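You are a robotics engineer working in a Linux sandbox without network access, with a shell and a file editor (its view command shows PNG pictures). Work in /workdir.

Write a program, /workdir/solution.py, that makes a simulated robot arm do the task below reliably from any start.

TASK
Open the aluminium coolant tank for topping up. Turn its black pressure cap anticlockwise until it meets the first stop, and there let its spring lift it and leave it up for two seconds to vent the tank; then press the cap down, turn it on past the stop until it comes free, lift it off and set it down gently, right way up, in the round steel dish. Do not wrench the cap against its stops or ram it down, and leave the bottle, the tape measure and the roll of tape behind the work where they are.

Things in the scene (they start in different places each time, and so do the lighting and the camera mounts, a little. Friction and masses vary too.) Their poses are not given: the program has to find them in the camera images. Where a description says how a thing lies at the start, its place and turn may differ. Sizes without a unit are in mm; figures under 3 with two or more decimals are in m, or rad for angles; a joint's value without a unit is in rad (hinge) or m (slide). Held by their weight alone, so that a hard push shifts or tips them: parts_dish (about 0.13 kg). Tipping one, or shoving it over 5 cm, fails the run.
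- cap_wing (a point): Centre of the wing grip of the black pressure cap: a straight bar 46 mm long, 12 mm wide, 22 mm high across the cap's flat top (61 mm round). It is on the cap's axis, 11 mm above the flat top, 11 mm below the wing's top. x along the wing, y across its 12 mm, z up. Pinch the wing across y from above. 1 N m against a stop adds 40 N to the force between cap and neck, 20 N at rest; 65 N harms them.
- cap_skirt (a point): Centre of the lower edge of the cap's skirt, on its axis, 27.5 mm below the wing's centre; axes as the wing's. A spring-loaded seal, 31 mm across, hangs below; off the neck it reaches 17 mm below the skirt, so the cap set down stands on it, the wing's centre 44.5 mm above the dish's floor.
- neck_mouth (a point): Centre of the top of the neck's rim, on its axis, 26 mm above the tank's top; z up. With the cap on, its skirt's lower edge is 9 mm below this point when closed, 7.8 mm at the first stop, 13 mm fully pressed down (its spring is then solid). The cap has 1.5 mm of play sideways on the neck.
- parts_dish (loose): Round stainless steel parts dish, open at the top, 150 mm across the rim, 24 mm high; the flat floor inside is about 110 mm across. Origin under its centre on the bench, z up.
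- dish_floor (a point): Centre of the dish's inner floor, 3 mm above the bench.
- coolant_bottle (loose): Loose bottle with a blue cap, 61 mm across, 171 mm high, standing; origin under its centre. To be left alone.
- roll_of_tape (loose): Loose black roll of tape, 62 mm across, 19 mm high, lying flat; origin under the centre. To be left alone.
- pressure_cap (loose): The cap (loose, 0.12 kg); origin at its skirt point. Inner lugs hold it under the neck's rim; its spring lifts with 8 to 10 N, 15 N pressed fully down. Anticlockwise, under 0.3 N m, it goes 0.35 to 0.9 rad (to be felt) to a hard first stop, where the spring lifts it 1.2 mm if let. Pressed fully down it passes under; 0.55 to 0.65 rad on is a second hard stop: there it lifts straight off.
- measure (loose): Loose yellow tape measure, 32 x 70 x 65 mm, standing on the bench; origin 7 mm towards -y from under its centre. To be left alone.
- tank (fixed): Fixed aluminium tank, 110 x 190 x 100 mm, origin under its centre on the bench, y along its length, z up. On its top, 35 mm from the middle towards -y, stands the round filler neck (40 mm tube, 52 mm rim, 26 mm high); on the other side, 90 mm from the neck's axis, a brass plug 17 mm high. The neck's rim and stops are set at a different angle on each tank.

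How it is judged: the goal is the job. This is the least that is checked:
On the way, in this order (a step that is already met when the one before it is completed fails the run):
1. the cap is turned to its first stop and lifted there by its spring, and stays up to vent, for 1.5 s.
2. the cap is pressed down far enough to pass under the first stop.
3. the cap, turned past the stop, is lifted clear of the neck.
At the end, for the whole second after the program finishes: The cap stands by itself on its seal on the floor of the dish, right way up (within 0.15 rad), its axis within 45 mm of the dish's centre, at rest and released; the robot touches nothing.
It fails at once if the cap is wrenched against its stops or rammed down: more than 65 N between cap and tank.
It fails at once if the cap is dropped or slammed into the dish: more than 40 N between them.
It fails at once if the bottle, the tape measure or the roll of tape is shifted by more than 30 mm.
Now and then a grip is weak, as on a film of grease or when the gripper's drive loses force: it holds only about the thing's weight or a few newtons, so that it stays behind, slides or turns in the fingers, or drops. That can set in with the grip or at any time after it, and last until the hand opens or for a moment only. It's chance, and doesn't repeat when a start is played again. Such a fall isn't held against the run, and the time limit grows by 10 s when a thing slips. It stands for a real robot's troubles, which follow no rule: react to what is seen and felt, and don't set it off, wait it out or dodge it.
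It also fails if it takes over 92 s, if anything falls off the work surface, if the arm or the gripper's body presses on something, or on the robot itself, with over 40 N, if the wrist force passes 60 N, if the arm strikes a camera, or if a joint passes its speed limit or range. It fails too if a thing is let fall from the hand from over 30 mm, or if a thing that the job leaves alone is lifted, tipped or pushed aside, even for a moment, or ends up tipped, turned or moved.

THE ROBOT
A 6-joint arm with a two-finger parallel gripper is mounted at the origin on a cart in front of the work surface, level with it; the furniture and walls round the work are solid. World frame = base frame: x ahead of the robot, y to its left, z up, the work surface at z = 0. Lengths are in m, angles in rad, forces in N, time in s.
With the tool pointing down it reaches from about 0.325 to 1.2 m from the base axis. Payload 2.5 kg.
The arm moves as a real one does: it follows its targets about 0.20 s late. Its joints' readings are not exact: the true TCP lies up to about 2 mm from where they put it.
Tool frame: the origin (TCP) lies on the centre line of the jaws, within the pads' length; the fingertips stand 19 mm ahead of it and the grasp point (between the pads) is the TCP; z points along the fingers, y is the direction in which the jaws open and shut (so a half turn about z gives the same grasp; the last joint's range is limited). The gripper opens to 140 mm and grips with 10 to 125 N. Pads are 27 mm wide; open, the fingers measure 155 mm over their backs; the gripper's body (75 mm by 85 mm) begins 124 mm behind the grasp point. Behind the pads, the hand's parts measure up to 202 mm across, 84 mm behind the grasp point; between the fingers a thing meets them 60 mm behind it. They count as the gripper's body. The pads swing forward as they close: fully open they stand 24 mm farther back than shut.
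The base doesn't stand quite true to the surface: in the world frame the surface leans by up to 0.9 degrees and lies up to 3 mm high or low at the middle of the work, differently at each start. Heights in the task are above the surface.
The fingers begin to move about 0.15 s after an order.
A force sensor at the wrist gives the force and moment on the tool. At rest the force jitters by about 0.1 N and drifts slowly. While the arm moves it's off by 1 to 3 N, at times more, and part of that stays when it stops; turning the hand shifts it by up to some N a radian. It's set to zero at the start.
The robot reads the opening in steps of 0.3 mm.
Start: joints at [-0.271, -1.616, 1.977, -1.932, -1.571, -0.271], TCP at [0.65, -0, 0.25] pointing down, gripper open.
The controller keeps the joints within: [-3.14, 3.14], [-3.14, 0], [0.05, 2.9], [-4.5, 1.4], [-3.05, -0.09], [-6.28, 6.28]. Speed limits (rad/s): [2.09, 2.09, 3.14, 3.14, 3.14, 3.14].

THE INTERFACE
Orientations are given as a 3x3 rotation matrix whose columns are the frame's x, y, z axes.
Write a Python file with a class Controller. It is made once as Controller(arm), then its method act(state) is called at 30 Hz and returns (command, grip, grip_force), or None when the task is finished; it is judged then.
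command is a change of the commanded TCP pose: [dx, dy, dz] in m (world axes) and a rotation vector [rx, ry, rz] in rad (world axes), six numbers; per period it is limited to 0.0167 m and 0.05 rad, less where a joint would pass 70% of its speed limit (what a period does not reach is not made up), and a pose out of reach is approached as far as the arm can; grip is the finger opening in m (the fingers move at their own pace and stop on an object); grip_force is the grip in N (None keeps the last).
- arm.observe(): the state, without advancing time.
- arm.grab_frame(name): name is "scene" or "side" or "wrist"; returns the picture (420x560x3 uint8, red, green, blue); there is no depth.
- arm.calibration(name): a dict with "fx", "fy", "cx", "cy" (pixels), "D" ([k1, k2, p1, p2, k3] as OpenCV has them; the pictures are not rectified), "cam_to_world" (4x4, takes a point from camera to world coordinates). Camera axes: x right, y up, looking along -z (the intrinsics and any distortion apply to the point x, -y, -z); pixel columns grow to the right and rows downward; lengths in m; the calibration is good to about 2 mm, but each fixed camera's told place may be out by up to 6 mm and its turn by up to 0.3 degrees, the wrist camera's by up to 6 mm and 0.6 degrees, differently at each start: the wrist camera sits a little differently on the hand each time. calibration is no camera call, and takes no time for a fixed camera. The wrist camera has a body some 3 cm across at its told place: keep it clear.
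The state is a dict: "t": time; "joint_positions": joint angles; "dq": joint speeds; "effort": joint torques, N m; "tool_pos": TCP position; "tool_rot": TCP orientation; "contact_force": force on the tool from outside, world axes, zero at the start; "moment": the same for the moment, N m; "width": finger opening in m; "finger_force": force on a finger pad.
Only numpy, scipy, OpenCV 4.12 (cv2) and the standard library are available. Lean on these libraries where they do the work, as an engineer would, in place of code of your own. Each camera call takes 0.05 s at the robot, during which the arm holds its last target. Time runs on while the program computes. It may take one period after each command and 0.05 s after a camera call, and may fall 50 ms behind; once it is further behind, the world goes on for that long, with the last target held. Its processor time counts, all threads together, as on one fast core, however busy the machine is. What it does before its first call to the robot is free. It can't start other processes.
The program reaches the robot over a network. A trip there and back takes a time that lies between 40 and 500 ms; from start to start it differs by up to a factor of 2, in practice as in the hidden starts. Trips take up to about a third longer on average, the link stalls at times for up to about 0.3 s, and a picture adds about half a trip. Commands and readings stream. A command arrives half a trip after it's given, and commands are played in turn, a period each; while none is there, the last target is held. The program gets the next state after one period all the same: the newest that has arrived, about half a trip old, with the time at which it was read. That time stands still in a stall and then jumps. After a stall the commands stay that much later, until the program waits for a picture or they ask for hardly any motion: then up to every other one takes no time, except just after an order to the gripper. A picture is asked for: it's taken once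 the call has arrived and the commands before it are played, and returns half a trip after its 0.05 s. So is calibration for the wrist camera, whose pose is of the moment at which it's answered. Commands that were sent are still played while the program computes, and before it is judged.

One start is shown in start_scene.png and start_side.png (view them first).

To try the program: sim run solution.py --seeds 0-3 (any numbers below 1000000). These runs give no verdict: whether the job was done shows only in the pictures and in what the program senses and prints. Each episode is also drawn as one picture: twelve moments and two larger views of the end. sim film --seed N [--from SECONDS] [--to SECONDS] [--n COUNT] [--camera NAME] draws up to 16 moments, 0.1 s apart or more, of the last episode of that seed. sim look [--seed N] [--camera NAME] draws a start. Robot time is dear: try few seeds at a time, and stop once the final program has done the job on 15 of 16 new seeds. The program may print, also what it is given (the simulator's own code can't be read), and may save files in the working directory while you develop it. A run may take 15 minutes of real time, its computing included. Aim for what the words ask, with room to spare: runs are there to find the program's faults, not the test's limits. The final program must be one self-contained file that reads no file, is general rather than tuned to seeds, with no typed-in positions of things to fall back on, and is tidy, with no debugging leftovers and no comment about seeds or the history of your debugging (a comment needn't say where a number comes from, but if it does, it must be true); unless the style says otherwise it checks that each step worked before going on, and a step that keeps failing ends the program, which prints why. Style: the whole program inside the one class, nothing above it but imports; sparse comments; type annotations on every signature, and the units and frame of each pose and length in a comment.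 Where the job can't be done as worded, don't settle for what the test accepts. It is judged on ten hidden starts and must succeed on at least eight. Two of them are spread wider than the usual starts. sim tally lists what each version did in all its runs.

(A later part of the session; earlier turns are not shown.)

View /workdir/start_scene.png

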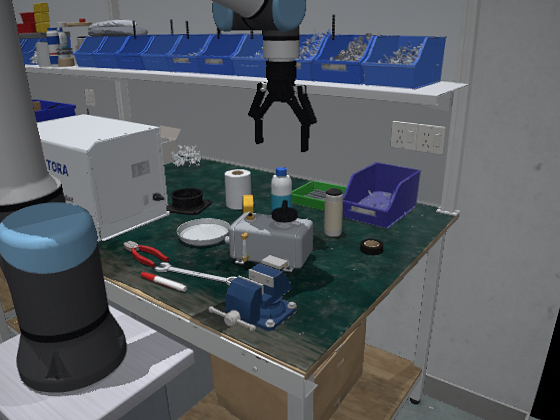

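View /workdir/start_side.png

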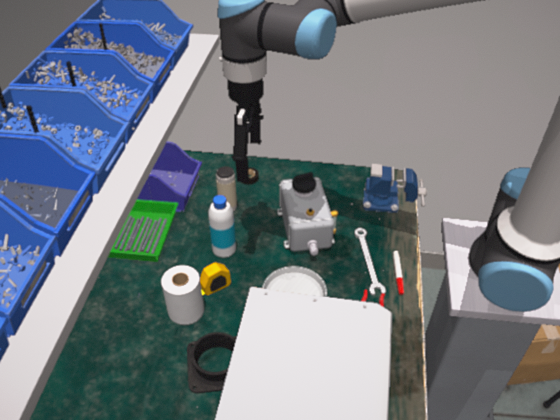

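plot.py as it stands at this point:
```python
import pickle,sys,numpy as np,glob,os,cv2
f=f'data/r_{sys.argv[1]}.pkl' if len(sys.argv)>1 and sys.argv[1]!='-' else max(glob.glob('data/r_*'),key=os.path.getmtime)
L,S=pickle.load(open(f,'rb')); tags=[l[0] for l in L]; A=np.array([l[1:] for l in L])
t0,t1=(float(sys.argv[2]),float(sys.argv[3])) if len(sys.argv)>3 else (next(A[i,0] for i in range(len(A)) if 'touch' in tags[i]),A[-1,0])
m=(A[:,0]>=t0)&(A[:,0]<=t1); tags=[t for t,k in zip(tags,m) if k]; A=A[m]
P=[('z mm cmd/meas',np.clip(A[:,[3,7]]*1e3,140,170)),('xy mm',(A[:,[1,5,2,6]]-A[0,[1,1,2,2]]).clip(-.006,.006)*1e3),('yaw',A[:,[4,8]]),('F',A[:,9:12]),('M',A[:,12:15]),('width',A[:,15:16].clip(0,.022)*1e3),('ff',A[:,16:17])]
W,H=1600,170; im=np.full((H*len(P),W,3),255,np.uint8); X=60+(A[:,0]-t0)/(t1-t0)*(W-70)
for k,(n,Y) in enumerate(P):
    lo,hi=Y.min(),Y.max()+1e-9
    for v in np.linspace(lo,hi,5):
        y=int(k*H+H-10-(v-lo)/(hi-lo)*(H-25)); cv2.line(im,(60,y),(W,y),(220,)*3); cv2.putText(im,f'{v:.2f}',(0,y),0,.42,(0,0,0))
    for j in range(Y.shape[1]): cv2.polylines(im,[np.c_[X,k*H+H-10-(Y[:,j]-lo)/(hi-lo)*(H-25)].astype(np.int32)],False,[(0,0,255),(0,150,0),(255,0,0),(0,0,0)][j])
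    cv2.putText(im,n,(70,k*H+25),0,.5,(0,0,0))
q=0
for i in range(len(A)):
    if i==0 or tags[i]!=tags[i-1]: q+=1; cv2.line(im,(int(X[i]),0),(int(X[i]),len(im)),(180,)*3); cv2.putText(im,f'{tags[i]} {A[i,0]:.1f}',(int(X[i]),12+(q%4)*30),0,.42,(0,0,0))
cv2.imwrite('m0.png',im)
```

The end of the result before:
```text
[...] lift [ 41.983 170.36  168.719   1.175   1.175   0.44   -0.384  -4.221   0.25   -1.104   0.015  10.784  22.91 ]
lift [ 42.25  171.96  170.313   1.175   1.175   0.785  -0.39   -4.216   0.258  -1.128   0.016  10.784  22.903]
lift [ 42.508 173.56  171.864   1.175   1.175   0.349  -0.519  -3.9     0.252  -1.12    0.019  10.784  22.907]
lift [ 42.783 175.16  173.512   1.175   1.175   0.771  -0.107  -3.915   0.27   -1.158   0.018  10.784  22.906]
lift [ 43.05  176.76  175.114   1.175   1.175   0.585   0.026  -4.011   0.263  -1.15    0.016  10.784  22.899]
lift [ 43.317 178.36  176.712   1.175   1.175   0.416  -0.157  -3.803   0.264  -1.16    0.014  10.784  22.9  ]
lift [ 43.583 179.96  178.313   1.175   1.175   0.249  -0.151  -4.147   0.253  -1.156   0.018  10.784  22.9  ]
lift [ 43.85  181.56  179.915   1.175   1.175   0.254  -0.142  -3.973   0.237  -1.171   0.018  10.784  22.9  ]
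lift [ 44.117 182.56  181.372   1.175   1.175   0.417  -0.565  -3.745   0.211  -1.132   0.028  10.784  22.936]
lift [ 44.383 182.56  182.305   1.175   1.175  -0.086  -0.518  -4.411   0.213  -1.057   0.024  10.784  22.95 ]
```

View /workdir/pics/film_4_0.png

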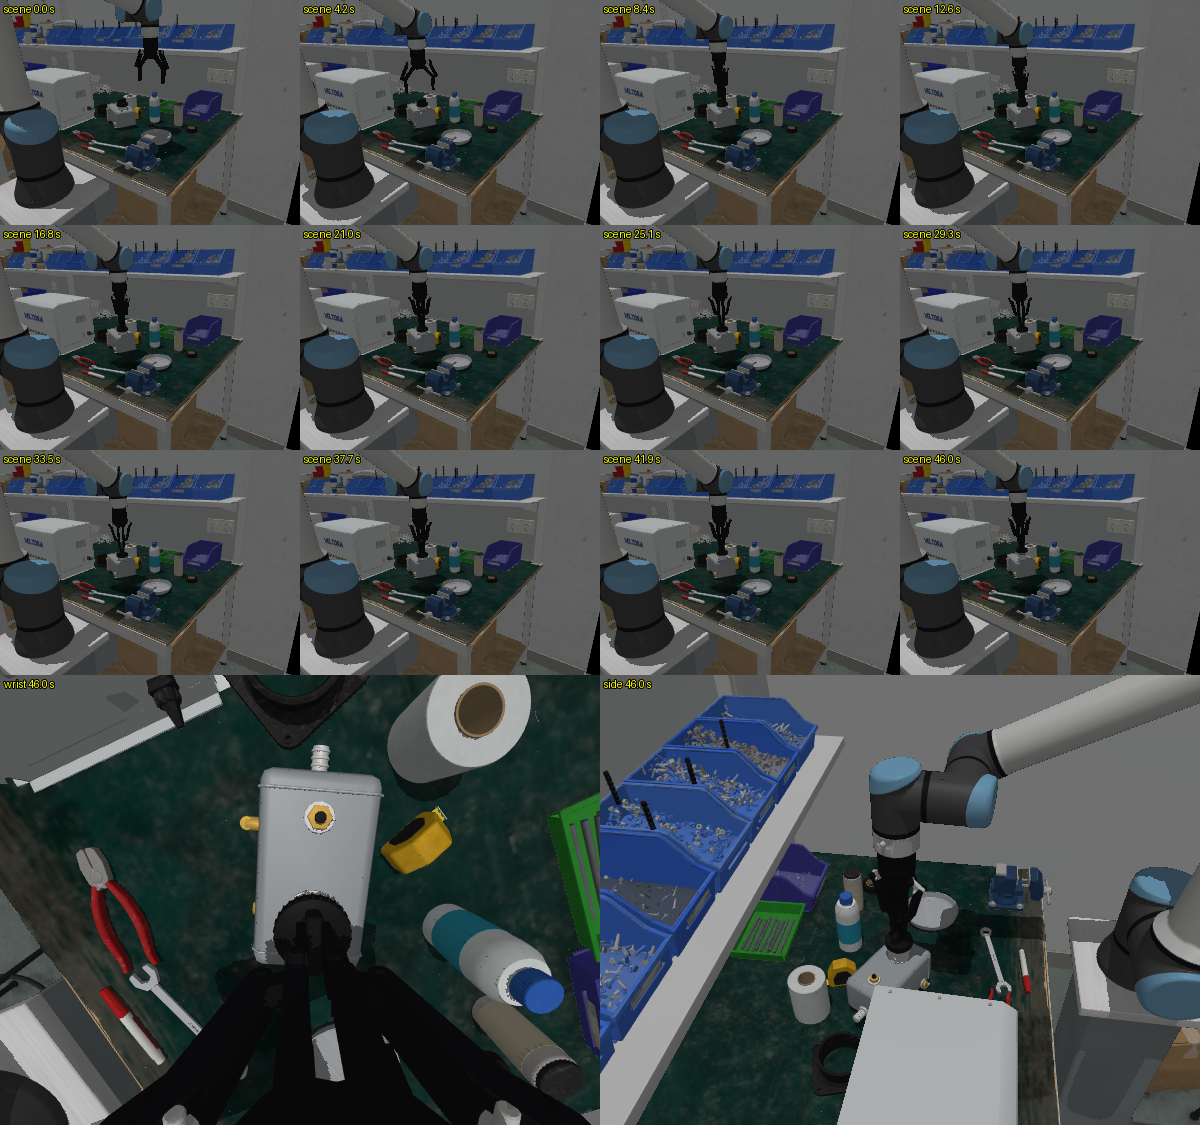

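```bash
cd /workdir; cat > solution.py <<'E'
from typing import Any, Generator, Iterator, NamedTuple, Optional

import cv2
import numpy as np
from scipy import ndimage
from scipy.optimize import least_squares


class Controller:
    """Vents the coolant tank, takes its pressure cap off and stands it in the dish.

    Units are m, rad, N and s. Positions and forces are in the world frame unless noted.
    The tool always points down; a yaw is the angle of its x axis about world z.
    A cap position is the centre of the cap's flat top. Motions are generators that
    yield once per control period.
    """

    class Failure(Exception):
        """A step that cannot be completed."""

    class Shot(NamedTuple):
        image: np.ndarray
        matrix: np.ndarray  # intrinsics, pixels
        distortion: np.ndarray
        pose: np.ndarray  # camera to world, m

    DT = 1 / 30  # s
    TRIES = 3

    # Sizes of the parts, m.
    CAP_RADIUS = 0.0305
    SKIRT_HEIGHT = 0.0165
    WING_WIDTH = 0.012
    WING_HEIGHT = 0.022
    DISH_RADIUS = 0.075
    DISH_HEIGHT = 0.024
    DISH_FLOOR = 0.003
    FINGERTIP = 0.019  # ahead of the TCP, tool z

    # Height of the cap's top above the bench when closed, and above what it stands on, m.
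    CLOSED_TOP = 0.1335
    STANDING_TOP = 0.0335

    HOVER_Z = 0.20  # TCP height from which the cap is viewed and at which it is carried, m
    # TCP offsets from the start pose for looking over the bench, world axes, m.
    SURVEY_OFFSETS = ((-0.16, 0.0, 0.09), (-0.13, -0.14, 0.09), (-0.13, 0.14, 0.09))
    WIDE, AJAR = 0.14, 0.03  # finger openings, m

    GRIP_FORCE = 22.0  # N
    TOUCH_FORCE = 4.0  # N, less than the spring's preload
    STOP_TORQUE = 0.38  # N m, more than the cap's friction
    PEAK_TORQUE = 0.52  # N m
    TWIST_STIFFNESS = 16.0  # N m/rad, of the wing in the fingers

    def __init__(self, arm: Any) -> None:
        cv2.setNumThreads(1)
        self.arm = arm
        self.state = arm.observe()
        rotation = self.state["tool_rot"]
        self.home = np.array(self.state["tool_pos"], float)  # TCP at the start, world, m
        self.pos = self.home.copy()  # target TCP, world, m
        self.yaw = float(np.arctan2(rotation[1][0], rotation[0][0]))  # target yaw, world, rad
        self.sent = np.r_[self.pos, self.yaw]  # the part of the target ordered so far
        self.opening = self.WIDE
        self.held_width = self.WING_WIDTH  # opening read on the gripped wing, m
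        self.regrips = 0
        self.zero = np.zeros(4)  # offsets of the force (N) and of the moment about z (N m)
        self.steps = self.job()

    def act(self, state: dict) -> Optional[tuple[np.ndarray, float, float]]:
        self.state = state
        try:
            next(self.steps)
        except StopIteration:
            return None
        except self.Failure as failure:
            print(f"Giving up: {failure}")
            return None
        step = np.r_[self.pos, self.yaw] - self.sent
        step /= max(1.0, np.linalg.norm(step[:3]) / 0.016, abs(step[3]) / 0.048)
        self.sent += step
        return np.r_[step[:3], 0.0, 0.0, step[3]], self.opening, self.GRIP_FORCE

    # ---- The job ----

    def job(self) -> Iterator[None]:
        cap, wing, dish, before = yield from self.survey()
        cap, wing = yield from self.aim(cap, wing)
        cap[2] = self.CLOSED_TOP
        closed_z = yield from self.straddle(cap, wing)
        vented_z = yield from self.vent(closed_z)
        yield from self.unlock(vented_z)
        for _ in range(self.TRIES):
            if (yield from self.lift()) and (yield from self.carry(dish)):
                yield from self.set_down()
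            cap, wing = yield from self.find_loose_cap(before)
            if np.linalg.norm(cap[:2] - dish[:2]) < 0.035 and cap[2] < 2 * self.STANDING_TOP:
                print("The cap stands in the dish.")
                return
            print("The cap is not in the dish: picking it up again.")
            cap, wing = yield from self.aim(cap, wing)
            yield from self.straddle(cap, wing)
            yield from self.pinch()
        raise self.Failure("the cap keeps slipping out of the fingers")

    def survey(self) -> Generator[None, None, tuple]:
        """Cap position, wing yaw, centre of the dish's rim (world, m, rad) and the picture."""
        for offset in self.SURVEY_OFFSETS:
            yield from self.move(self.home + offset)
            shot = self.shoot()
            cap, dish = self.find_closed_cap(shot), self.find_dish(shot)
            if cap is not None and dish is not None:
                return cap, np.radians(self.wing_evidence(shot, cap).argmax()), dish, shot
        raise self.Failure("the cap and the dish were not both found")

    def aim(self, cap: np.ndarray, wing: float) -> Generator[None, None, tuple]:
        """Refines the cap position and wing yaw (world, m, rad) from views a quarter turn apart.

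        The camera's mounting error turns with the hand, so it can be solved for and dropped.
        """
        for _ in range(self.TRIES):
            wing = self.grasp_yaw(wing)
            rows, seen, evidence = [], [], np.zeros(180)
            for yaw in (wing + np.pi / 2, wing):
                yield from self.move(np.r_[cap[:2], self.HOVER_Z], yaw)
                shot = self.shoot()
                fit = self.fit_cap(shot, cap)
                if fit is None:
                    break
                cos, sin = np.cos(yaw), np.sin(yaw)
                rows += [[1, 0, cos, -sin], [0, 1, sin, cos]]
                seen.append(fit)
                evidence += self.wing_evidence(shot, fit)
            if len(seen) < 2:
                wing += np.pi / 4
                continue
            seen = np.array(seen)
            cap = np.r_[np.linalg.solve(rows, seen[:, :2].ravel())[:2], seen[:, 2].mean()]
            change = self.wrap(np.radians(evidence.argmax()) - wing, np.pi)
            wing += change
            if abs(change) < 0.4:
                return cap, wing
        raise self.Failure("the cap's centre and wing could not be made out")

    def straddle(self, cap: np.ndarray, wing: float) -> Generator[None, None, float]:
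        """Lowers the fingers either side of the wing; returns the TCP height at the touch, m."""
        on_top = cap[2] + self.FINGERTIP  # TCP height with the fingertips on the cap, m
        for opening in (self.AJAR, 1.4 * self.AJAR):
            yield from self.move(np.r_[cap[:2], self.HOVER_Z], wing, settle=0.0)
            yield from self.open(opening)
            yield from self.move(np.r_[cap[:2], on_top + self.WING_HEIGHT + 0.008])
            self.tare()
            z = yield from self.touch(on_top + 0.008, 0.012)
            if z is None:
                z = yield from self.touch(on_top - 0.014, 0.005)
            if z is not None and z < on_top + 0.6 * self.WING_HEIGHT:
                return z
        raise self.Failure("the fingers did not land on the cap's top")

    def vent(self, closed_z: float) -> Generator[None, None, float]:
        """Turns to the first stop and lets go; takes and returns TCP heights at the touch, m."""
        limit = self.yaw + 1.15
        for _ in range(self.TRIES):
            yield from self.pinch()
            yield from self.turn_to_stop(limit)
            yield from self.open(self.AJAR)
            yield from self.move(np.r_[self.tcp[:2], closed_z + 0.0035], settle=2.0)
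            self.tare()
            z = yield from self.touch(closed_z - 0.003, 0.003)
            if z is not None and z > closed_z + 0.0005:
                return z
        raise self.Failure("the spring did not lift the cap at the first stop")

    def unlock(self, vented_z: float) -> Iterator[None]:
        """Presses the cap from TCP height vented_z (m) and turns it on to the second stop."""
        first_stop = self.yaw
        yield from self.pinch()
        axis = self.tcp[:2]  # world, m
        for force in (19.0, 24.0, 29.0):
            yield from self.press(vented_z - 0.0037, force)
            yield from self.turn_to_stop(first_stop + 0.85)
            if self.yaw > first_stop + 0.45:
                yield from self.move(np.r_[axis, vented_z - 0.002], settle=0.2)
                return
            yield from self.move(self.pos, self.yaw - 0.04)
        raise self.Failure("the cap does not pass under the first stop")

    def lift(self) -> Generator[None, None, bool]:
        """Draws the cap straight up; False if it slips out."""
        if self.grip_is_weak:
            yield from self.regrip()
        clear_z = self.pos[2] + 0.02  # TCP height with the lugs out of the neck, m
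        snags = 0
        for _ in self.periods(15.0):
            if not self.holding:
                return False
            if self.tcp[2] > clear_z:
                return (yield from self.move_holding(np.r_[self.pos[:2], self.HOVER_Z], self.yaw))
            if self.force[2] < -10.0:
                snags += 1
                if snags > self.TRIES:
                    break
                yield from self.move(self.tcp - [0, 0, 0.002])
                yield from self.turn_to_stop(self.yaw + 0.3)
            self.pos[2] = min(self.pos[2] + 0.012 * self.DT, self.tcp[2] + 0.003)
            self.give_way()
            yield
        raise self.Failure("the cap does not come free")

    def carry(self, dish: np.ndarray) -> Generator[None, None, bool]:
        """Takes the cap to just above the dish (world, m); False if it slips out."""
        above = self.DISH_FLOOR + self.STANDING_TOP + self.FINGERTIP + 0.028  # TCP height, m
        if not (yield from self.move_holding(np.r_[dish[:2], self.HOVER_Z], 0.0)):
            return False
        return (yield from self.move_holding(np.r_[dish[:2], above], 0.0))

    def set_down(self) -> Iterator[None]:
        yield from self.wait(0.5)
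        self.tare()
        z = yield from self.touch(self.pos[2] - 0.04, 0.010)
        if z is None and self.holding:
            raise self.Failure("the dish's floor was not felt")
        yield from self.open(self.AJAR)

    def find_loose_cap(self, before: Shot) -> Generator[None, None, tuple]:
        """Backs off and returns the upright cap's position and wing yaw (world, m, rad)."""
        lost_at = self.tcp
        yield from self.open(self.AJAR)
        yield from self.move(np.r_[self.pos[:2], self.HOVER_Z], settle=0.0)
        self.opening = self.WIDE
        for offset in self.SURVEY_OFFSETS:
            yield from self.move(self.home + offset, 0.0)
            shot = self.shoot()
            cap = self.find_cap_near(shot, before, lost_at)
            if cap is not None:
                return cap, np.radians(self.wing_evidence(shot, cap).argmax())
        raise self.Failure("the cap is not seen standing upright anywhere")

    # ---- Contact moves ----

    def touch(self, lowest: float, speed: float) -> Generator[None, None, Optional[float]]:
        """Sinks to a light contact; returns the TCP height there (m), None if lowest is reached."""
        lead = 0.0008 + 0.25 * speed  # how far the target may run ahead of the reading, m
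        for _ in self.periods(15.0):
            if self.force[2] > self.TOUCH_FORCE:
                z = self.tcp[2]
                self.pos[2] = z - 0.0004
                yield from self.wait(0.5)
                if self.force[2] > self.TOUCH_FORCE / 2:
                    return z
            if self.pos[2] <= lowest:
                break
            self.pos[2] = max(self.pos[2] - speed * self.DT, self.tcp[2] - lead)
            yield
        return None

    def pinch(self) -> Iterator[None]:
        """Lifts the fingertips just off the cap's top and grips the wing."""
        yield from self.move(self.tcp + [0, 0, 0.001], settle=0.0)
        for _ in range(self.TRIES):
            if (yield from self.close()):
                return
            yield from self.open(self.AJAR)
        raise self.Failure("the fingers do not grip the wing")

    def regrip(self) -> Iterator[None]:
        """Opens and closes in place, turning back by what the wing has lagged."""
        print("The grip has gone weak: gripping again.")
        lag = max(0.0, self.state["width"] - self.held_width) / 0.027  # rad, across the pad
        self.yaw = self.hand_yaw - min(lag, 0.2)
        while self.regrips < 2 * self.TRIES:
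            self.regrips += 1
            yield from self.open(0.02)
            if (yield from self.close()):
                return
        raise self.Failure("the grip keeps failing")

    def turn_to_stop(self, limit: float) -> Iterator[None]:
        """Turns anticlockwise to a hard stop, before yaw limit (rad), and eases off it."""
        for _ in self.periods(25.0):
            if self.grip_is_weak:
                yield from self.regrip()
            if self.torque > self.STOP_TORQUE:
                self.yaw = self.hand_yaw - 0.8 * self.torque / self.TWIST_STIFFNESS
                yield from self.wait(0.5)
                return
            if self.yaw > limit:
                break
            # Capping the lead over the reading caps the torque, however late the reading is.
            lead = (self.PEAK_TORQUE - max(self.torque, 0.05)) / self.TWIST_STIFFNESS
            self.yaw = min(self.yaw + 0.12 * self.DT, self.hand_yaw + lead)
            self.give_way()
            yield
        raise self.Failure("no stop was felt while turning the cap")

    def press(self, deep_z: float, force: float) -> Iterator[None]:
        """Presses until the spring is solid: force (N) is met below TCP height deep_z (m)."""
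        for _ in self.periods(10.0):
            if self.grip_is_weak:
                yield from self.regrip()
            excess = self.force[2] - force
            if excess > -1.0 and self.tcp[2] < deep_z:
                return
            if excess > 10.0:
                break
            speed = 0.0025 if self.tcp[2] > deep_z else 0.0012  # m/s
            self.pos[2] = max(self.pos[2] - speed * self.DT, self.tcp[2] - 0.0001 * (force + 6))
            self.give_way()
            yield
        raise self.Failure("the cap cannot be pressed fully down")

    def give_way(self) -> None:
        """Yields sideways to forces larger than the sensor's drift."""
        side = self.force[:2]
        side = side - np.clip(side, -1.5, 1.5)
        self.pos[:2] += np.clip(0.00015 * side, -0.002, 0.002) * self.DT

    # ---- Free moves and the gripper ----

    def periods(self, seconds: float) -> range:
        return range(round(seconds / self.DT))

    def wait(self, seconds: float) -> Iterator[None]:
        for _ in self.periods(seconds):
            yield

    def move(self, pos: np.ndarray, yaw: Optional[float] = None, speed: float = 0.22,
             settle: float = 0.45) -> Iterator[None]:
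        """Straight, smooth move to TCP pos (world, m) and yaw (rad) at a mean speed in m/s."""
        start, start_yaw = self.pos.copy(), self.yaw
        turn = 0.0 if yaw is None else yaw - start_yaw
        distance = np.linalg.norm(pos - start)
        seconds = max(distance / speed, abs(turn) / 0.9, np.sqrt(5 * distance), 0.15)
        for phase in np.linspace(0, np.pi, len(self.periods(seconds)) + 1)[1:]:
            share = (1 - np.cos(phase)) / 2
            self.pos, self.yaw = start + share * (pos - start), start_yaw + share * turn
            yield
        yield from self.wait(settle)

    def move_holding(self, pos: np.ndarray, yaw: float) -> Generator[None, None, bool]:
        """A gentle move to TCP pos (world, m) and yaw (rad), broken off if the cap is lost."""
        for _ in self.move(pos, yaw, speed=0.13, settle=0.0):
            yield
            if not self.holding:
                return False
        return True

    def open(self, opening: float) -> Iterator[None]:
        """Sets the fingers to opening (m) and waits for them."""
        self.opening = opening
        for _ in self.periods(3.0):
            yield
            if abs(self.state["width"] - opening) < 0.002:
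                return
        raise self.Failure("the fingers do not open")

    def close(self) -> Generator[None, None, bool]:
        """Closes the fingers; True if they hold the wing squarely and firmly."""
        self.opening = 0.0
        for _ in self.periods(1.2):
            yield
            if self.state["finger_force"] > self.GRIP_FORCE / 2:
                break
        yield from self.wait(0.3)
        self.held_width = self.state["width"]
        return abs(self.held_width - self.WING_WIDTH) < 0.003 and not self.grip_is_weak

    # ---- Readings ----

    @property
    def tcp(self) -> np.ndarray:
        """Measured TCP, world, m."""
        return np.array(self.state["tool_pos"], float)

    @property
    def hand_yaw(self) -> float:
        """Measured yaw, world, rad."""
        rotation = self.state["tool_rot"]
        return self.yaw + self.wrap(np.arctan2(rotation[1][0], rotation[0][0]) - self.yaw, 2 * np.pi)

    @property
    def force(self) -> np.ndarray:
        return self.state["contact_force"] - self.zero[:3]

    @property
    def torque(self) -> float:
        """Resistance to turning anticlockwise, N m."""
        return self.zero[3] - self.state["moment"][2]

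    @property
    def holding(self) -> bool:
        return self.state["width"] > self.WING_WIDTH / 2

    @property
    def grip_is_weak(self) -> bool:
        return (self.state["finger_force"] < self.GRIP_FORCE / 3
                or self.state["width"] > self.held_width + 0.0015)

    def tare(self) -> None:
        self.zero = np.r_[self.state["contact_force"], self.state["moment"][2]]

    @staticmethod
    def wrap(angle: float, period: float) -> float:
        return (angle + period / 2) % period - period / 2

    def grasp_yaw(self, wing: float) -> float:
        """Of the two yaws (world, rad) that fit the wing, the one that leaves room to turn."""
        return self.wrap(wing + np.pi / 4, np.pi) - np.pi / 4

    # ---- Vision ----

    def shoot(self) -> Shot:
        image, cal = self.arm.grab_frame("wrist"), self.arm.calibration("wrist")
        matrix = np.array([[cal["fx"], 0, cal["cx"]], [0, cal["fy"], cal["cy"]], [0, 0, 1]])
        return self.Shot(image.astype(np.float32), matrix, np.array(cal["D"], float),
                         np.array(cal["cam_to_world"], float))

    @staticmethod
    def plan_view(shot: Shot, centre: np.ndarray, half: float, pixel: float) -> np.ndarray:
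        """The level square centre +- half (world, m), pixel m each; columns along x, rows along y."""
        corner = centre - [half, half, 0] - shot.pose[:3, 3]
        to_world = np.column_stack([[pixel, 0, 0], [0, pixel, 0], corner])
        to_camera = np.diag([1, -1, -1]) @ shot.pose[:3, :3].T @ to_world
        size = 2 * round(half / pixel) + 1
        u, v = cv2.initUndistortRectifyMap(shot.matrix, shot.distortion, np.linalg.inv(to_camera),
                                           np.eye(3), (size, size), cv2.CV_32FC1)
        return cv2.remap(shot.image, u, v, cv2.INTER_LINEAR, borderMode=cv2.BORDER_REPLICATE)

    @staticmethod
    def whiteness(view: np.ndarray) -> np.ndarray:
        """High on bare metal, low on the black cap and on the green bench."""
        return np.log(view.min(axis=2) + 10)

    @staticmethod
    def unlike_cap(view: np.ndarray) -> np.ndarray:
        """Low on the black cap, high on bare metal and on the green bench."""
        red, green = view[..., 0], view[..., 1]
        return np.maximum(np.log(view.max(axis=2) + 10), 3.9 + 4 * (green - red) / (green + red + 10))

    @staticmethod
    def discs(feature: np.ndarray, centre: np.ndarray, pixel: float, radius: float) -> list:
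        """Places (world, m) in a plan view where a disc of radius (m) stands out, best first."""
        reach = int((radius + 0.014) / pixel)
        rho = np.hypot(*np.mgrid[-reach:reach + 1, -reach:reach + 1]) * pixel
        inside, ring = rho < radius - 0.002, (rho > radius + 0.003) & (rho < radius + 0.014)
        score = cv2.filter2D(feature, -1, inside / inside.sum() - ring / ring.sum())
        peaks = np.argwhere((score == ndimage.maximum_filter(score, reach)) & (score > 0.15))
        peaks = peaks[np.argsort(-score[tuple(peaks.T)])][:6]
        return [centre + np.r_[(peak[::-1] - len(score) // 2) * pixel, 0] for peak in peaks]

    def fit_cylinder(self, shot: Shot, guess: np.ndarray, radius: float, depth: float,
                     bright: bool) -> tuple[np.ndarray, float]:
        """Fits the outline of an upright cylinder of radius and depth (m).

        Returns the centre of its top (world, m) and the share of the outline that fits.
        """
        eye, top = shot.pose[:3, 3], guess.copy()
        pixel, rays = radius / 60, 120
        angles = np.arange(rays) * 2 * np.pi / rays

        def miss(circle: np.ndarray, edge: np.ndarray, shrink: float) -> np.ndarray:
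            base = eye[:2] + shrink * (circle[:2] - eye[:2])
            return np.minimum(np.linalg.norm(edge - circle[:2], axis=1) - circle[2],
                              np.linalg.norm(edge - base, axis=1) - shrink * circle[2])

        for span in (20, 12):
            view = self.plan_view(shot, top, 90 * pixel, pixel)
            feature = -self.whiteness(view) if bright else self.unlike_cap(view)
            polar = cv2.warpPolar(cv2.GaussianBlur(feature, (0, 0), 1), (90, rays), (90, 90), 90,
                                  cv2.INTER_LINEAR)
            rise = np.gradient(polar, axis=1)[:, 60 - span:68 + span]
            reach = (60 - span + rise.argmax(axis=1)) * pixel
            edge = top[:2] + reach[:, None] * np.c_[np.cos(angles), np.sin(angles)]
            shrink = (eye[2] - top[2]) / (eye[2] - top[2] + depth)
            fit = least_squares(miss, np.r_[top[:2], radius], args=(edge, shrink), loss="cauchy",
                                f_scale=pixel, x_scale=pixel, max_nfev=25)
            scale = np.clip(radius / fit.x[2], 0.8, 1.25)  # apparent size gives the distance
            top = eye + scale * (np.r_[fit.x[:2], top[2]] - eye)
        return top, float(np.mean(np.abs(fit.fun) < 2 * pixel))

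    def fit_cap(self, shot: Shot, guess: np.ndarray) -> Optional[np.ndarray]:
        """The upright cap's position near guess (world, m), if it is there."""
        cap, share = self.fit_cylinder(shot, guess, self.CAP_RADIUS, self.SKIRT_HEIGHT, False)
        return cap if share > 0.65 and abs(cap[2] - guess[2]) < 0.03 else None

    def find_closed_cap(self, shot: Shot) -> Optional[np.ndarray]:
        """The black disc on bare metal at the neck's height (world, m)."""
        centre = np.r_[shot.pose[:2, 3], self.CLOSED_TOP]
        dark = -self.whiteness(self.plan_view(shot, centre, 0.4, 0.002))
        for guess in self.discs(dark, centre, 0.002, self.CAP_RADIUS)[:2]:
            cap = self.fit_cap(shot, guess)
            if cap is not None:
                return cap
        return None

    def find_dish(self, shot: Shot) -> Optional[np.ndarray]:
        """Centre of the dish's rim (world, m)."""
        centre = np.r_[shot.pose[:2, 3], self.DISH_HEIGHT]
        white = self.whiteness(self.plan_view(shot, centre, 0.48, 0.004))
        best, best_share = None, 0.55
        for guess in self.discs(white, centre, 0.004, self.DISH_RADIUS):
            rim, share = self.fit_cylinder(shot, guess, self.DISH_RADIUS, 0.0, True)
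            if share > best_share and abs(rim[2] - self.DISH_HEIGHT) < 0.03:
                best, best_share = rim, share
        return best

    def find_cap_near(self, shot: Shot, before: Shot, place: np.ndarray) -> Optional[np.ndarray]:
        """The cap (world, m), standing on the tank, the bench or the dish near place."""
        found = []
        for height in (self.CLOSED_TOP, self.STANDING_TOP):
            centre = np.r_[place[:2], height]
            dark = -self.unlike_cap(self.plan_view(shot, centre, 0.16, 0.002))
            for guess in self.discs(dark, centre, 0.002, self.CAP_RADIUS)[:3]:
                cap = self.fit_cap(shot, guess)
                if cap is None:
                    continue
                now, then = (self.unlike_cap(self.plan_view(s, cap, 0.02, 0.002)).mean()
                             for s in (shot, before))
                distance = np.linalg.norm(cap[:2] - place[:2])
                if then - now > 0.25 or distance < 0.04:
                    found.append((distance, tuple(cap)))
        return np.array(min(found)[1]) if found else None

    def wing_evidence(self, shot: Shot, cap: np.ndarray) -> np.ndarray:
        """Strength of long straight edges on the cap (world, m) for each degree of world yaw."""
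        view = self.plan_view(shot, cap + [0, 0, self.WING_HEIGHT / 2], 0.03, 0.0005).mean(axis=2)
        y, x = np.mgrid[-60:61, -60:61] / 2  # mm from the cap's axis, world axes
        inside = np.hypot(x, y) < 21
        dx, dy = (ndimage.gaussian_filter(view, 1.5, order=order)[inside] for order in ((0, 1), (1, 0)))
        x, y = x[inside], y[inside]
        energy = np.zeros(180)
        for degree in range(180):
            cos, sin = np.cos(np.radians(degree)), np.sin(np.radians(degree))
            lines = np.bincount((y * cos - x * sin + 22).astype(int), dy * cos - dx * sin)
            energy[degree] = lines @ lines
        return energy / (np.median(energy) + 1e-6)
E
cat > tail.py <<'E'

import pickle as _pk
_Base = Controller
class Controller(_Base):
    def __init__(s, arm):
        s.log=[]; s.shots=[]; s.dumped=False; s.last=''; s.ev=[]
        super().__init__(arm)
    def shoot(s):
        sh=super().shoot(); s.shots.append((sh.image.astype(np.uint8),sh.matrix,sh.distortion,sh.pose,s.last)); return sh
    def fit_cylinder(s,shot,guess,radius,depth,bright):
        r=super().fit_cylinder(shot,guess,radius,depth,bright)
        if r[1]>.5: s.ev.append(f"{'dish' if bright else 'cap'} {(r[0]*1e3).round(1)} {r[1]:.2f}")
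        return r
    def wing_evidence(s,shot,cap):
        e=super().wing_evidence(shot,cap); s.ev.append(f'wing {e.argmax()} {e.max():.0f}'); return e
    def touch(s,*a):
        z=yield from super().touch(*a)
        if z: s.ev.append(f'touch {z*1e3:.2f}')
        return z
    def turn_to_stop(s,l):
        y=s.yaw; yield from super().turn_to_stop(l); s.ev.append(f'turned {s.yaw-y:.3f} z {s.tcp[2]*1e3:.2f}')
    def act(s,st):
        r=super().act(st)
        g=s.steps; n=[]
        while g is not None and hasattr(g,'gi_code'): n.append(g.gi_code.co_name); g=g.gi_yieldfrom
        n=[k for k in n[1:] if k not in('wait',)]
        s.last='/'.join(dict.fromkeys(n[:2]))
        s.log.append((s.last,st['t'],*s.pos,s.yaw,*st['tool_pos'],s.hand_yaw,*s.force,*st['moment'][:2],-s.torque,st['width'],st['finger_force']))
        if r is None or (np.linalg.norm(st['contact_force'])>45 and not s.dumped) :
            s.dumped=True
            k=int(s.shots[0][0].sum()); _pk.dump((s.log,s.shots),open(f'/workdir/data/r_{k}.pkl','wb'))
            A=np.array([l[1:] for l in s.log]); T=np.array([l[0] for l in s.log])
            print(k,'; '.join(s.ev))
            out=[]
            for p in ('straddle','vent','unlock','lift','carry','set_down','find_loose'):
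                m=np.char.startswith(T,p)
                if m.any(): out.append(f'{p}@{A[m,0][0]:.0f} Fz {A[m,11].min():.0f}..{A[m,11].max():.0f} Fxy {np.hypot(A[m,9],A[m,10]).max():.0f} T {abs(A[m,14]).max():.2f}')
            print(' | '.join(out))
        return r
E
cat > go.sh <<'E'
cat solution.py tail.py $2 > dev.py; sim run dev.py --seeds $1
E
sh go.sh 0-2; python3 plot.py
```

View /workdir/m0.png

```text
seed 0: ran (54.8 s, 0.24 s of it while the program computed)
  peaks (forces smoothed over 0.04 s; joint_speed as a share of its limit): {'wrist_N': 21.75, 'joint_speed': 0.44}
  printed:
    The cap stands in the dish.
    69470917 cap [570.1 152.5 127.4] 0.99; dish [ 524.5 -108.3   32.7] 1.00; wing 165 41; cap [576.5 143.  133.5] 1.00; wing 166 24; cap [571.1 148.4 134.2] 0.99; wing 66 2; touch 155.83; turned 0.818 z 157.45; touch 157.09; turned 0.585 z 152.41; touch 57.43; cap [ 520.  -113.5   17.7] 0.95; cap [ 712.9 -209.6    7.9] 1.00; cap [ 520.  -113.4   18.2] 0.97; wing 109 2
    straddle@6 Fz -1..9 Fxy 5 T 0.04 | vent@12 Fz -2..9 Fxy 6 T 0.46 | unlock@27 Fz -0..22 Fxy 7 T 0.40 | lift@41 Fz -2..10 Fxy 6 T 0.06 | carry@44 Fz -3..0 Fxy 3 T 0.02 | set_down@46 Fz -3..7 Fxy 2 T 0.02 | find_loose@51 Fz -0..4 Fxy 2 T 0.01
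seed 1: ran (49.91 s, 0.24 s of it while the program computed)
  peaks (forces smoothed over 0.04 s; joint_speed as a share of its limit): {'wrist_N': 22.37, 'joint_speed': 0.47}
  printed:
    The cap stands in the dish.
    68475419 cap [571.4 -97.3 127.1] 0.95; dish [573.6 230.8  29.9] 1.00; wing 43 24; cap [ 573.5 -105.4  129.9] 0.98; wing 43 37; cap [ 568.  -100.   130.8] 0.97; wing 42 2; touch 152.37; turned 0.406 z 153.68; touch 153.52; turned 0.591 z 148.97; touch 56.13; cap [567.5 244.3  13.8] 0.90; cap [567.5 244.1  14.3] 0.92; wing 0 35
    straddle@7 Fz -1..9 Fxy 4 T 0.02 | vent@13 Fz -1..11 Fxy 6 T 0.46 | unlock@24 Fz 0..22 Fxy 7 T 0.48 | lift@35 Fz -2..11 Fxy 5 T 0.04 | carry@38 Fz -3..1 Fxy 3 T 0.02 | set_down@41 Fz -3..7 Fxy 3 T 0.02 | find_loose@46 Fz 0..3 Fxy 2 T 0.01
seed 2: ran (53.12 s, 0.19 s of it while the program computed)
  peaks (forces smoothed over 0.04 s; joint_speed as a share of its limit): {'wrist_N': 22.66, 'joint_speed': 0.41}
  printed:
    The cap stands in the dish.
    64947449 cap [504.9 126.4 119. ] 0.94; dish [ 511.2 -113.7   31.2] 1.00; wing 171 8; cap [513.7 119.4 126.7] 0.99; wing 173 51; cap [505.9 124.7 127.1] 0.97; wing 63 2; touch 152.26; turned 0.660 z 153.64; touch 153.39; turned 0.578 z 148.78; touch 53.71; cap [ 505.  -124.1   12.4] 0.96; cap [ 694.6 -279.     3.5] 0.98; cap [ 505.2 -123.9   13.3] 0.97; wing 178 19
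    straddle@6 Fz -1..9 Fxy 4 T 0.04 | vent@12 Fz -1..11 Fxy 6 T 0.47 | unlock@26 Fz -1..22 Fxy 7 T 0.41 | lift@39 Fz -3..10 Fxy 5 T 0.07 | carry@42 Fz -3..1 Fxy 2 T 0.02 | set_down@44 Fz -3..7 Fxy 3 T 0.01 | find_loose@49 Fz -0..3 Fxy 2 T 0.01
seed 0 drawn, picture: /workdir/pics/film_7_0.png
seed 1 drawn, picture: /workdir/pics/film_7_1.png
seed 2 drawn, picture: /workdir/pics/film_7_2.png
3 run
```

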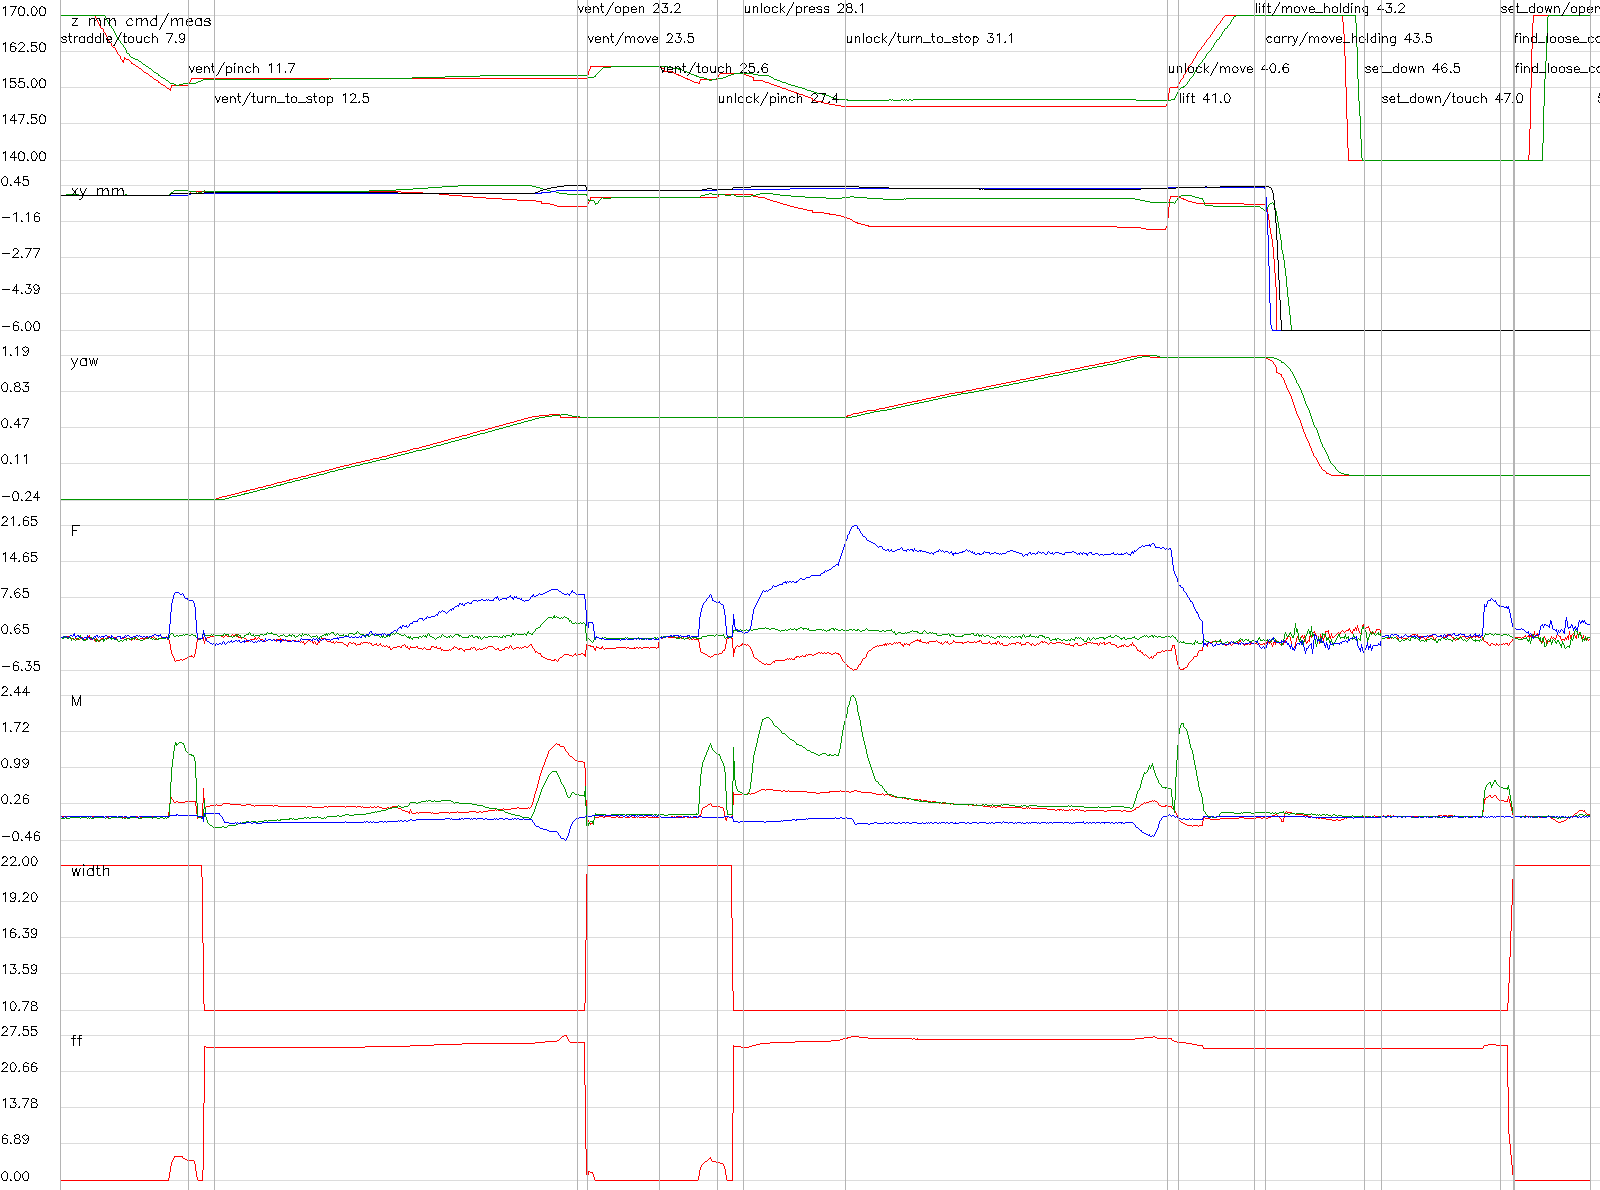

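View /workdir/pics/film_7_1.png

```bash
cd /workdir; cat > multi.py <<'E'
import pickle,sys,numpy as np,cv2
rows=[]
for k in sys.argv[1:]:
    L,S=pickle.load(open(f'data/r_{k}.pkl','rb')); rows.append(np.hstack([cv2.resize(s[0][...,::-1],(448,336)) for s in S[:3]+S[-1:]]))
cv2.imwrite('m1.png',np.vstack(rows))
E
python3 multi.py 69470917 68475419 64947449
```

View /workdir/m1.png

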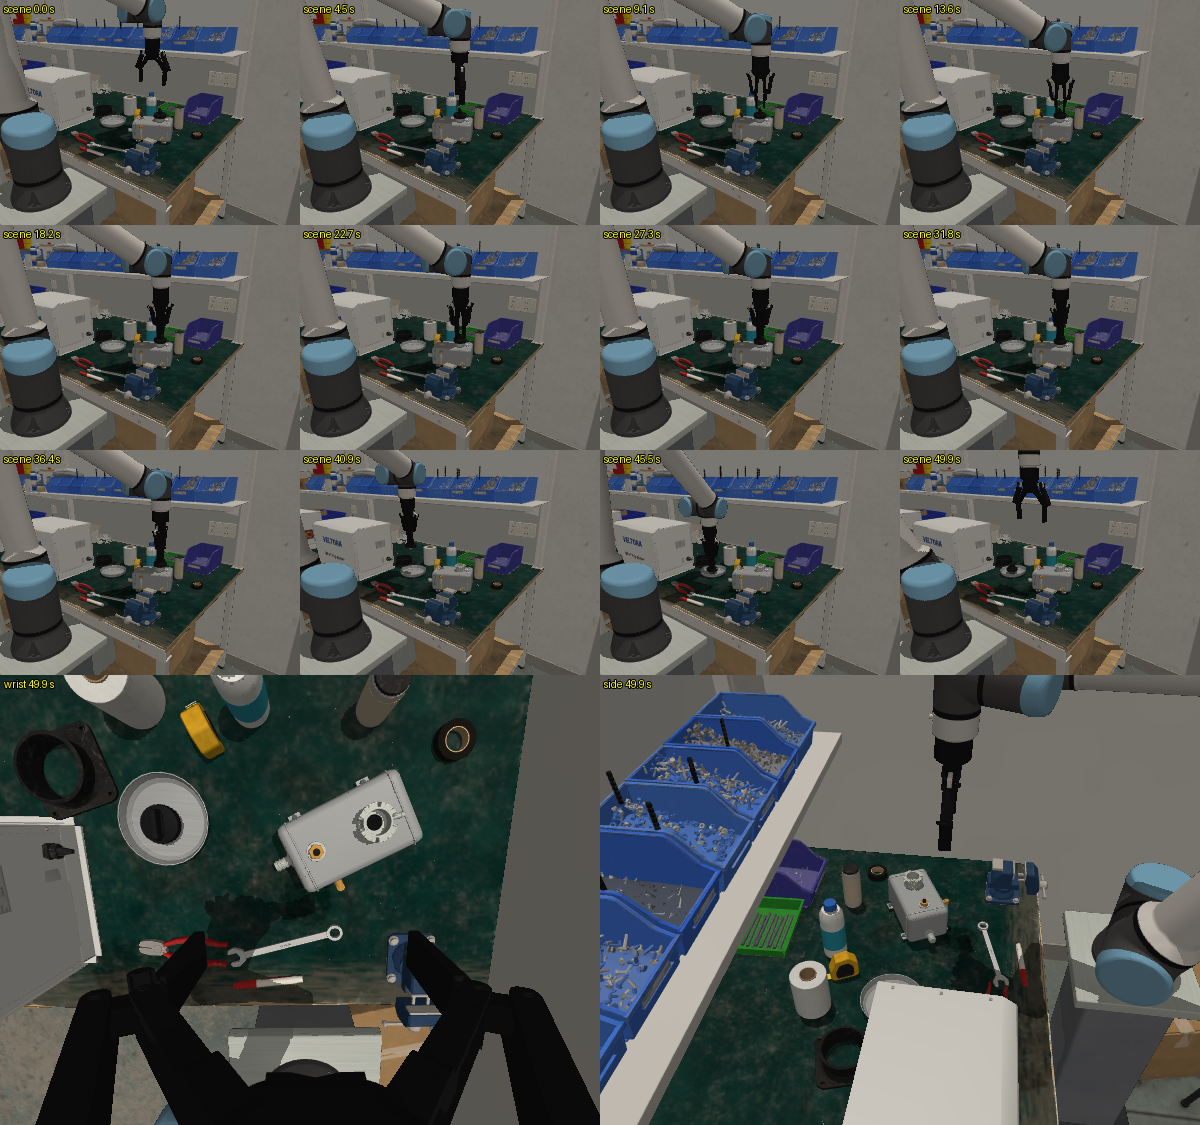

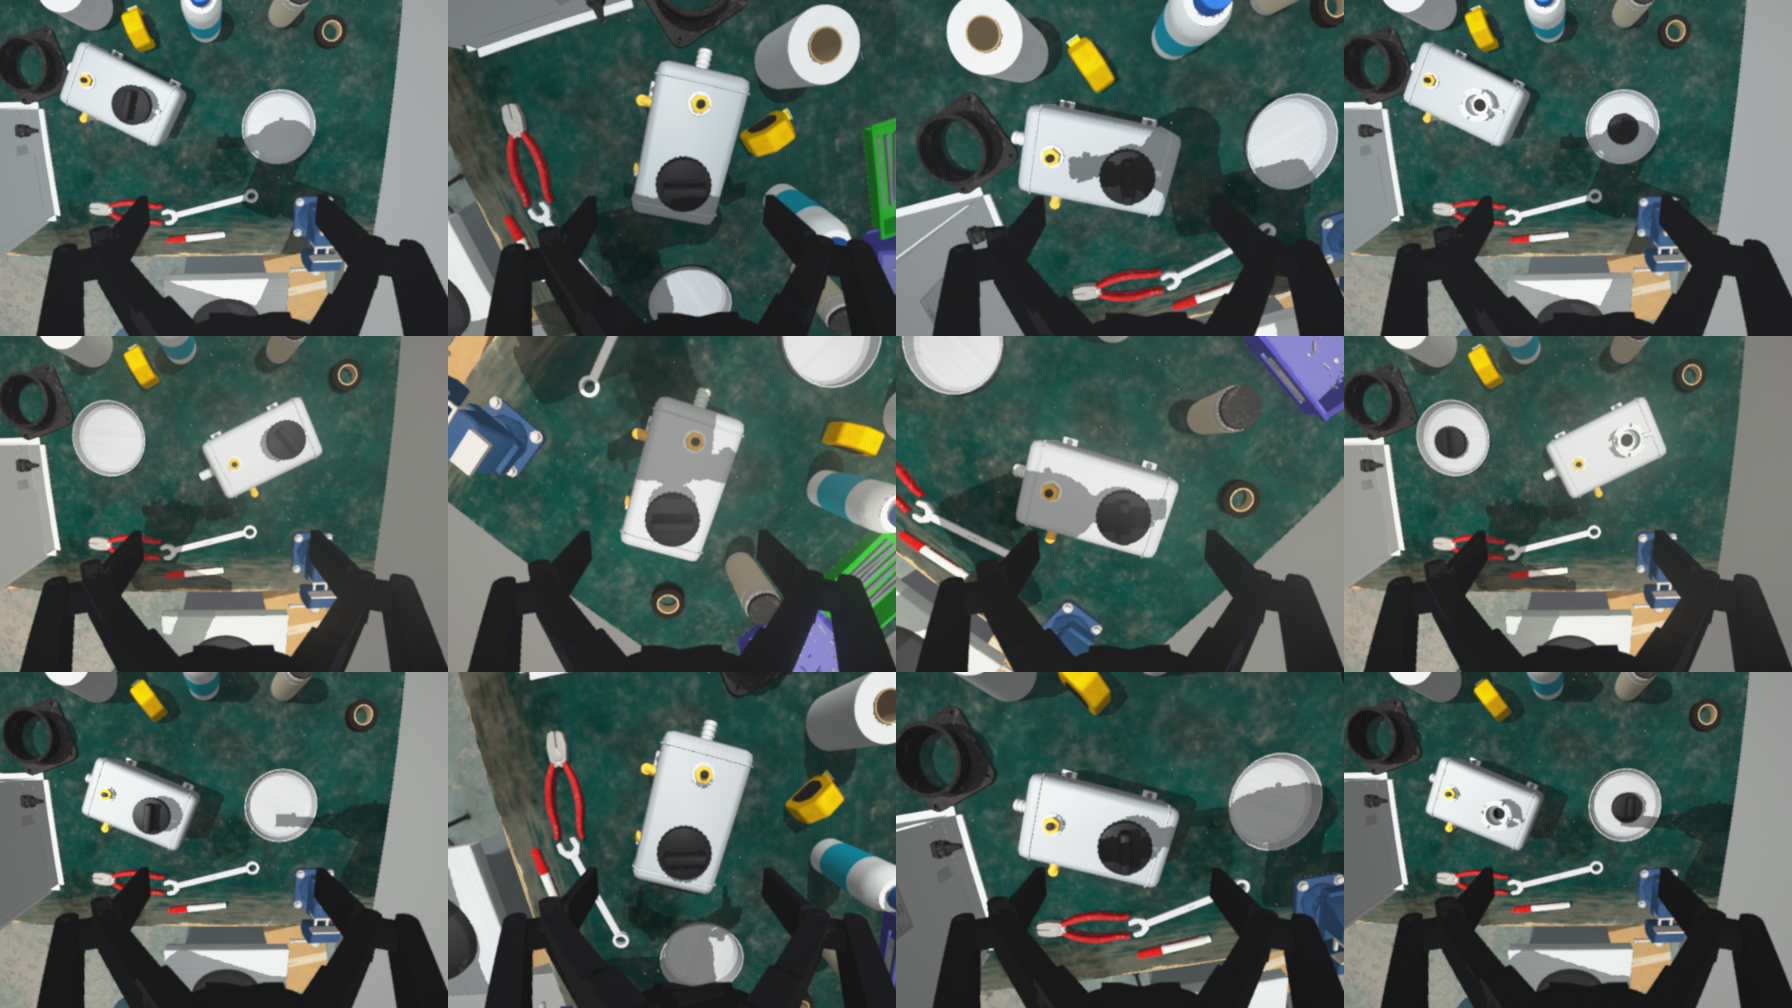

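```bash
cd /workdir; python3 - <<'E'
s=open('solution.py').read()
s=s.replace("feature = -self.whiteness(view) if bright else self.unlike_cap(view)","feature = -np.exp(self.whiteness(view)) if bright else np.exp(self.unlike_cap(view))")
s=s.replace("(19.0, 24.0, 29.0)","(21.0, 25.0, 29.0)")
open('solution.py','w').write(s)
s=open('tail.py').read()
s=s.replace("            print(' | '.join(out))","""            m=np.char.find(T,'turn_to')>=0
            for p in ('unlock/press','lift','carry'): m|=np.char.startswith(T,p)
            if m.any(): out.append(f'ff {A[m,16].min():.1f} w {A[m,15].min()*1e3:.1f}..{A[m,15].max()*1e3:.1f}')
            print(' | '.join(out))""")
open('tail.py','w').write(s)
E
cat > off.py <<'E'
import pickle,glob,numpy as np,cv2,sys
from solution import Controller as C
c=C.__new__(C); np.set_printoptions(precision=4,suppress=True)
def load(k):
    L,S=pickle.load(open(f'data/r_{k}.pkl','rb')); return [C.Shot(s[0].astype(np.float32),*s[1:4]) for s in S]
if __name__=='__main__':
  for k in sys.argv[1:]:
    S=load(k); cap=c.find_closed_cap(S[0]); d=c.find_dish(S[0])
    print(cap,d,[c.fit_cylinder(s,cap,.0305,.0165,False) for s in S[1:3]],c.find_cap_near(S[-1],S[0],d))
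E
python3 off.py 69470917 68475419 64947449
```

```text
[0.5702 0.1496 0.1353] [ 0.5243 -0.1089  0.0294] [(array([0.5766, 0.1445, 0.1372]), 1.0), (array([0.5726, 0.1482, 0.1386]), 0.8666666666666667)] [ 0.5213 -0.1103  0.0313]
[ 0.5714 -0.0955  0.134 ] [0.5739 0.2318 0.027 ] [(array([ 0.5728, -0.1048,  0.1329]), 0.95), (array([ 0.569 , -0.0988,  0.1351]), 0.8416666666666667)] [0.5677 0.2362 0.0317]
[0.5059 0.1245 0.1254] [ 0.5108 -0.1142  0.0275] [(array([0.5137, 0.1208, 0.1318]), 0.875), (array([0.5071, 0.1247, 0.1311]), 0.9416666666666667)] None
```

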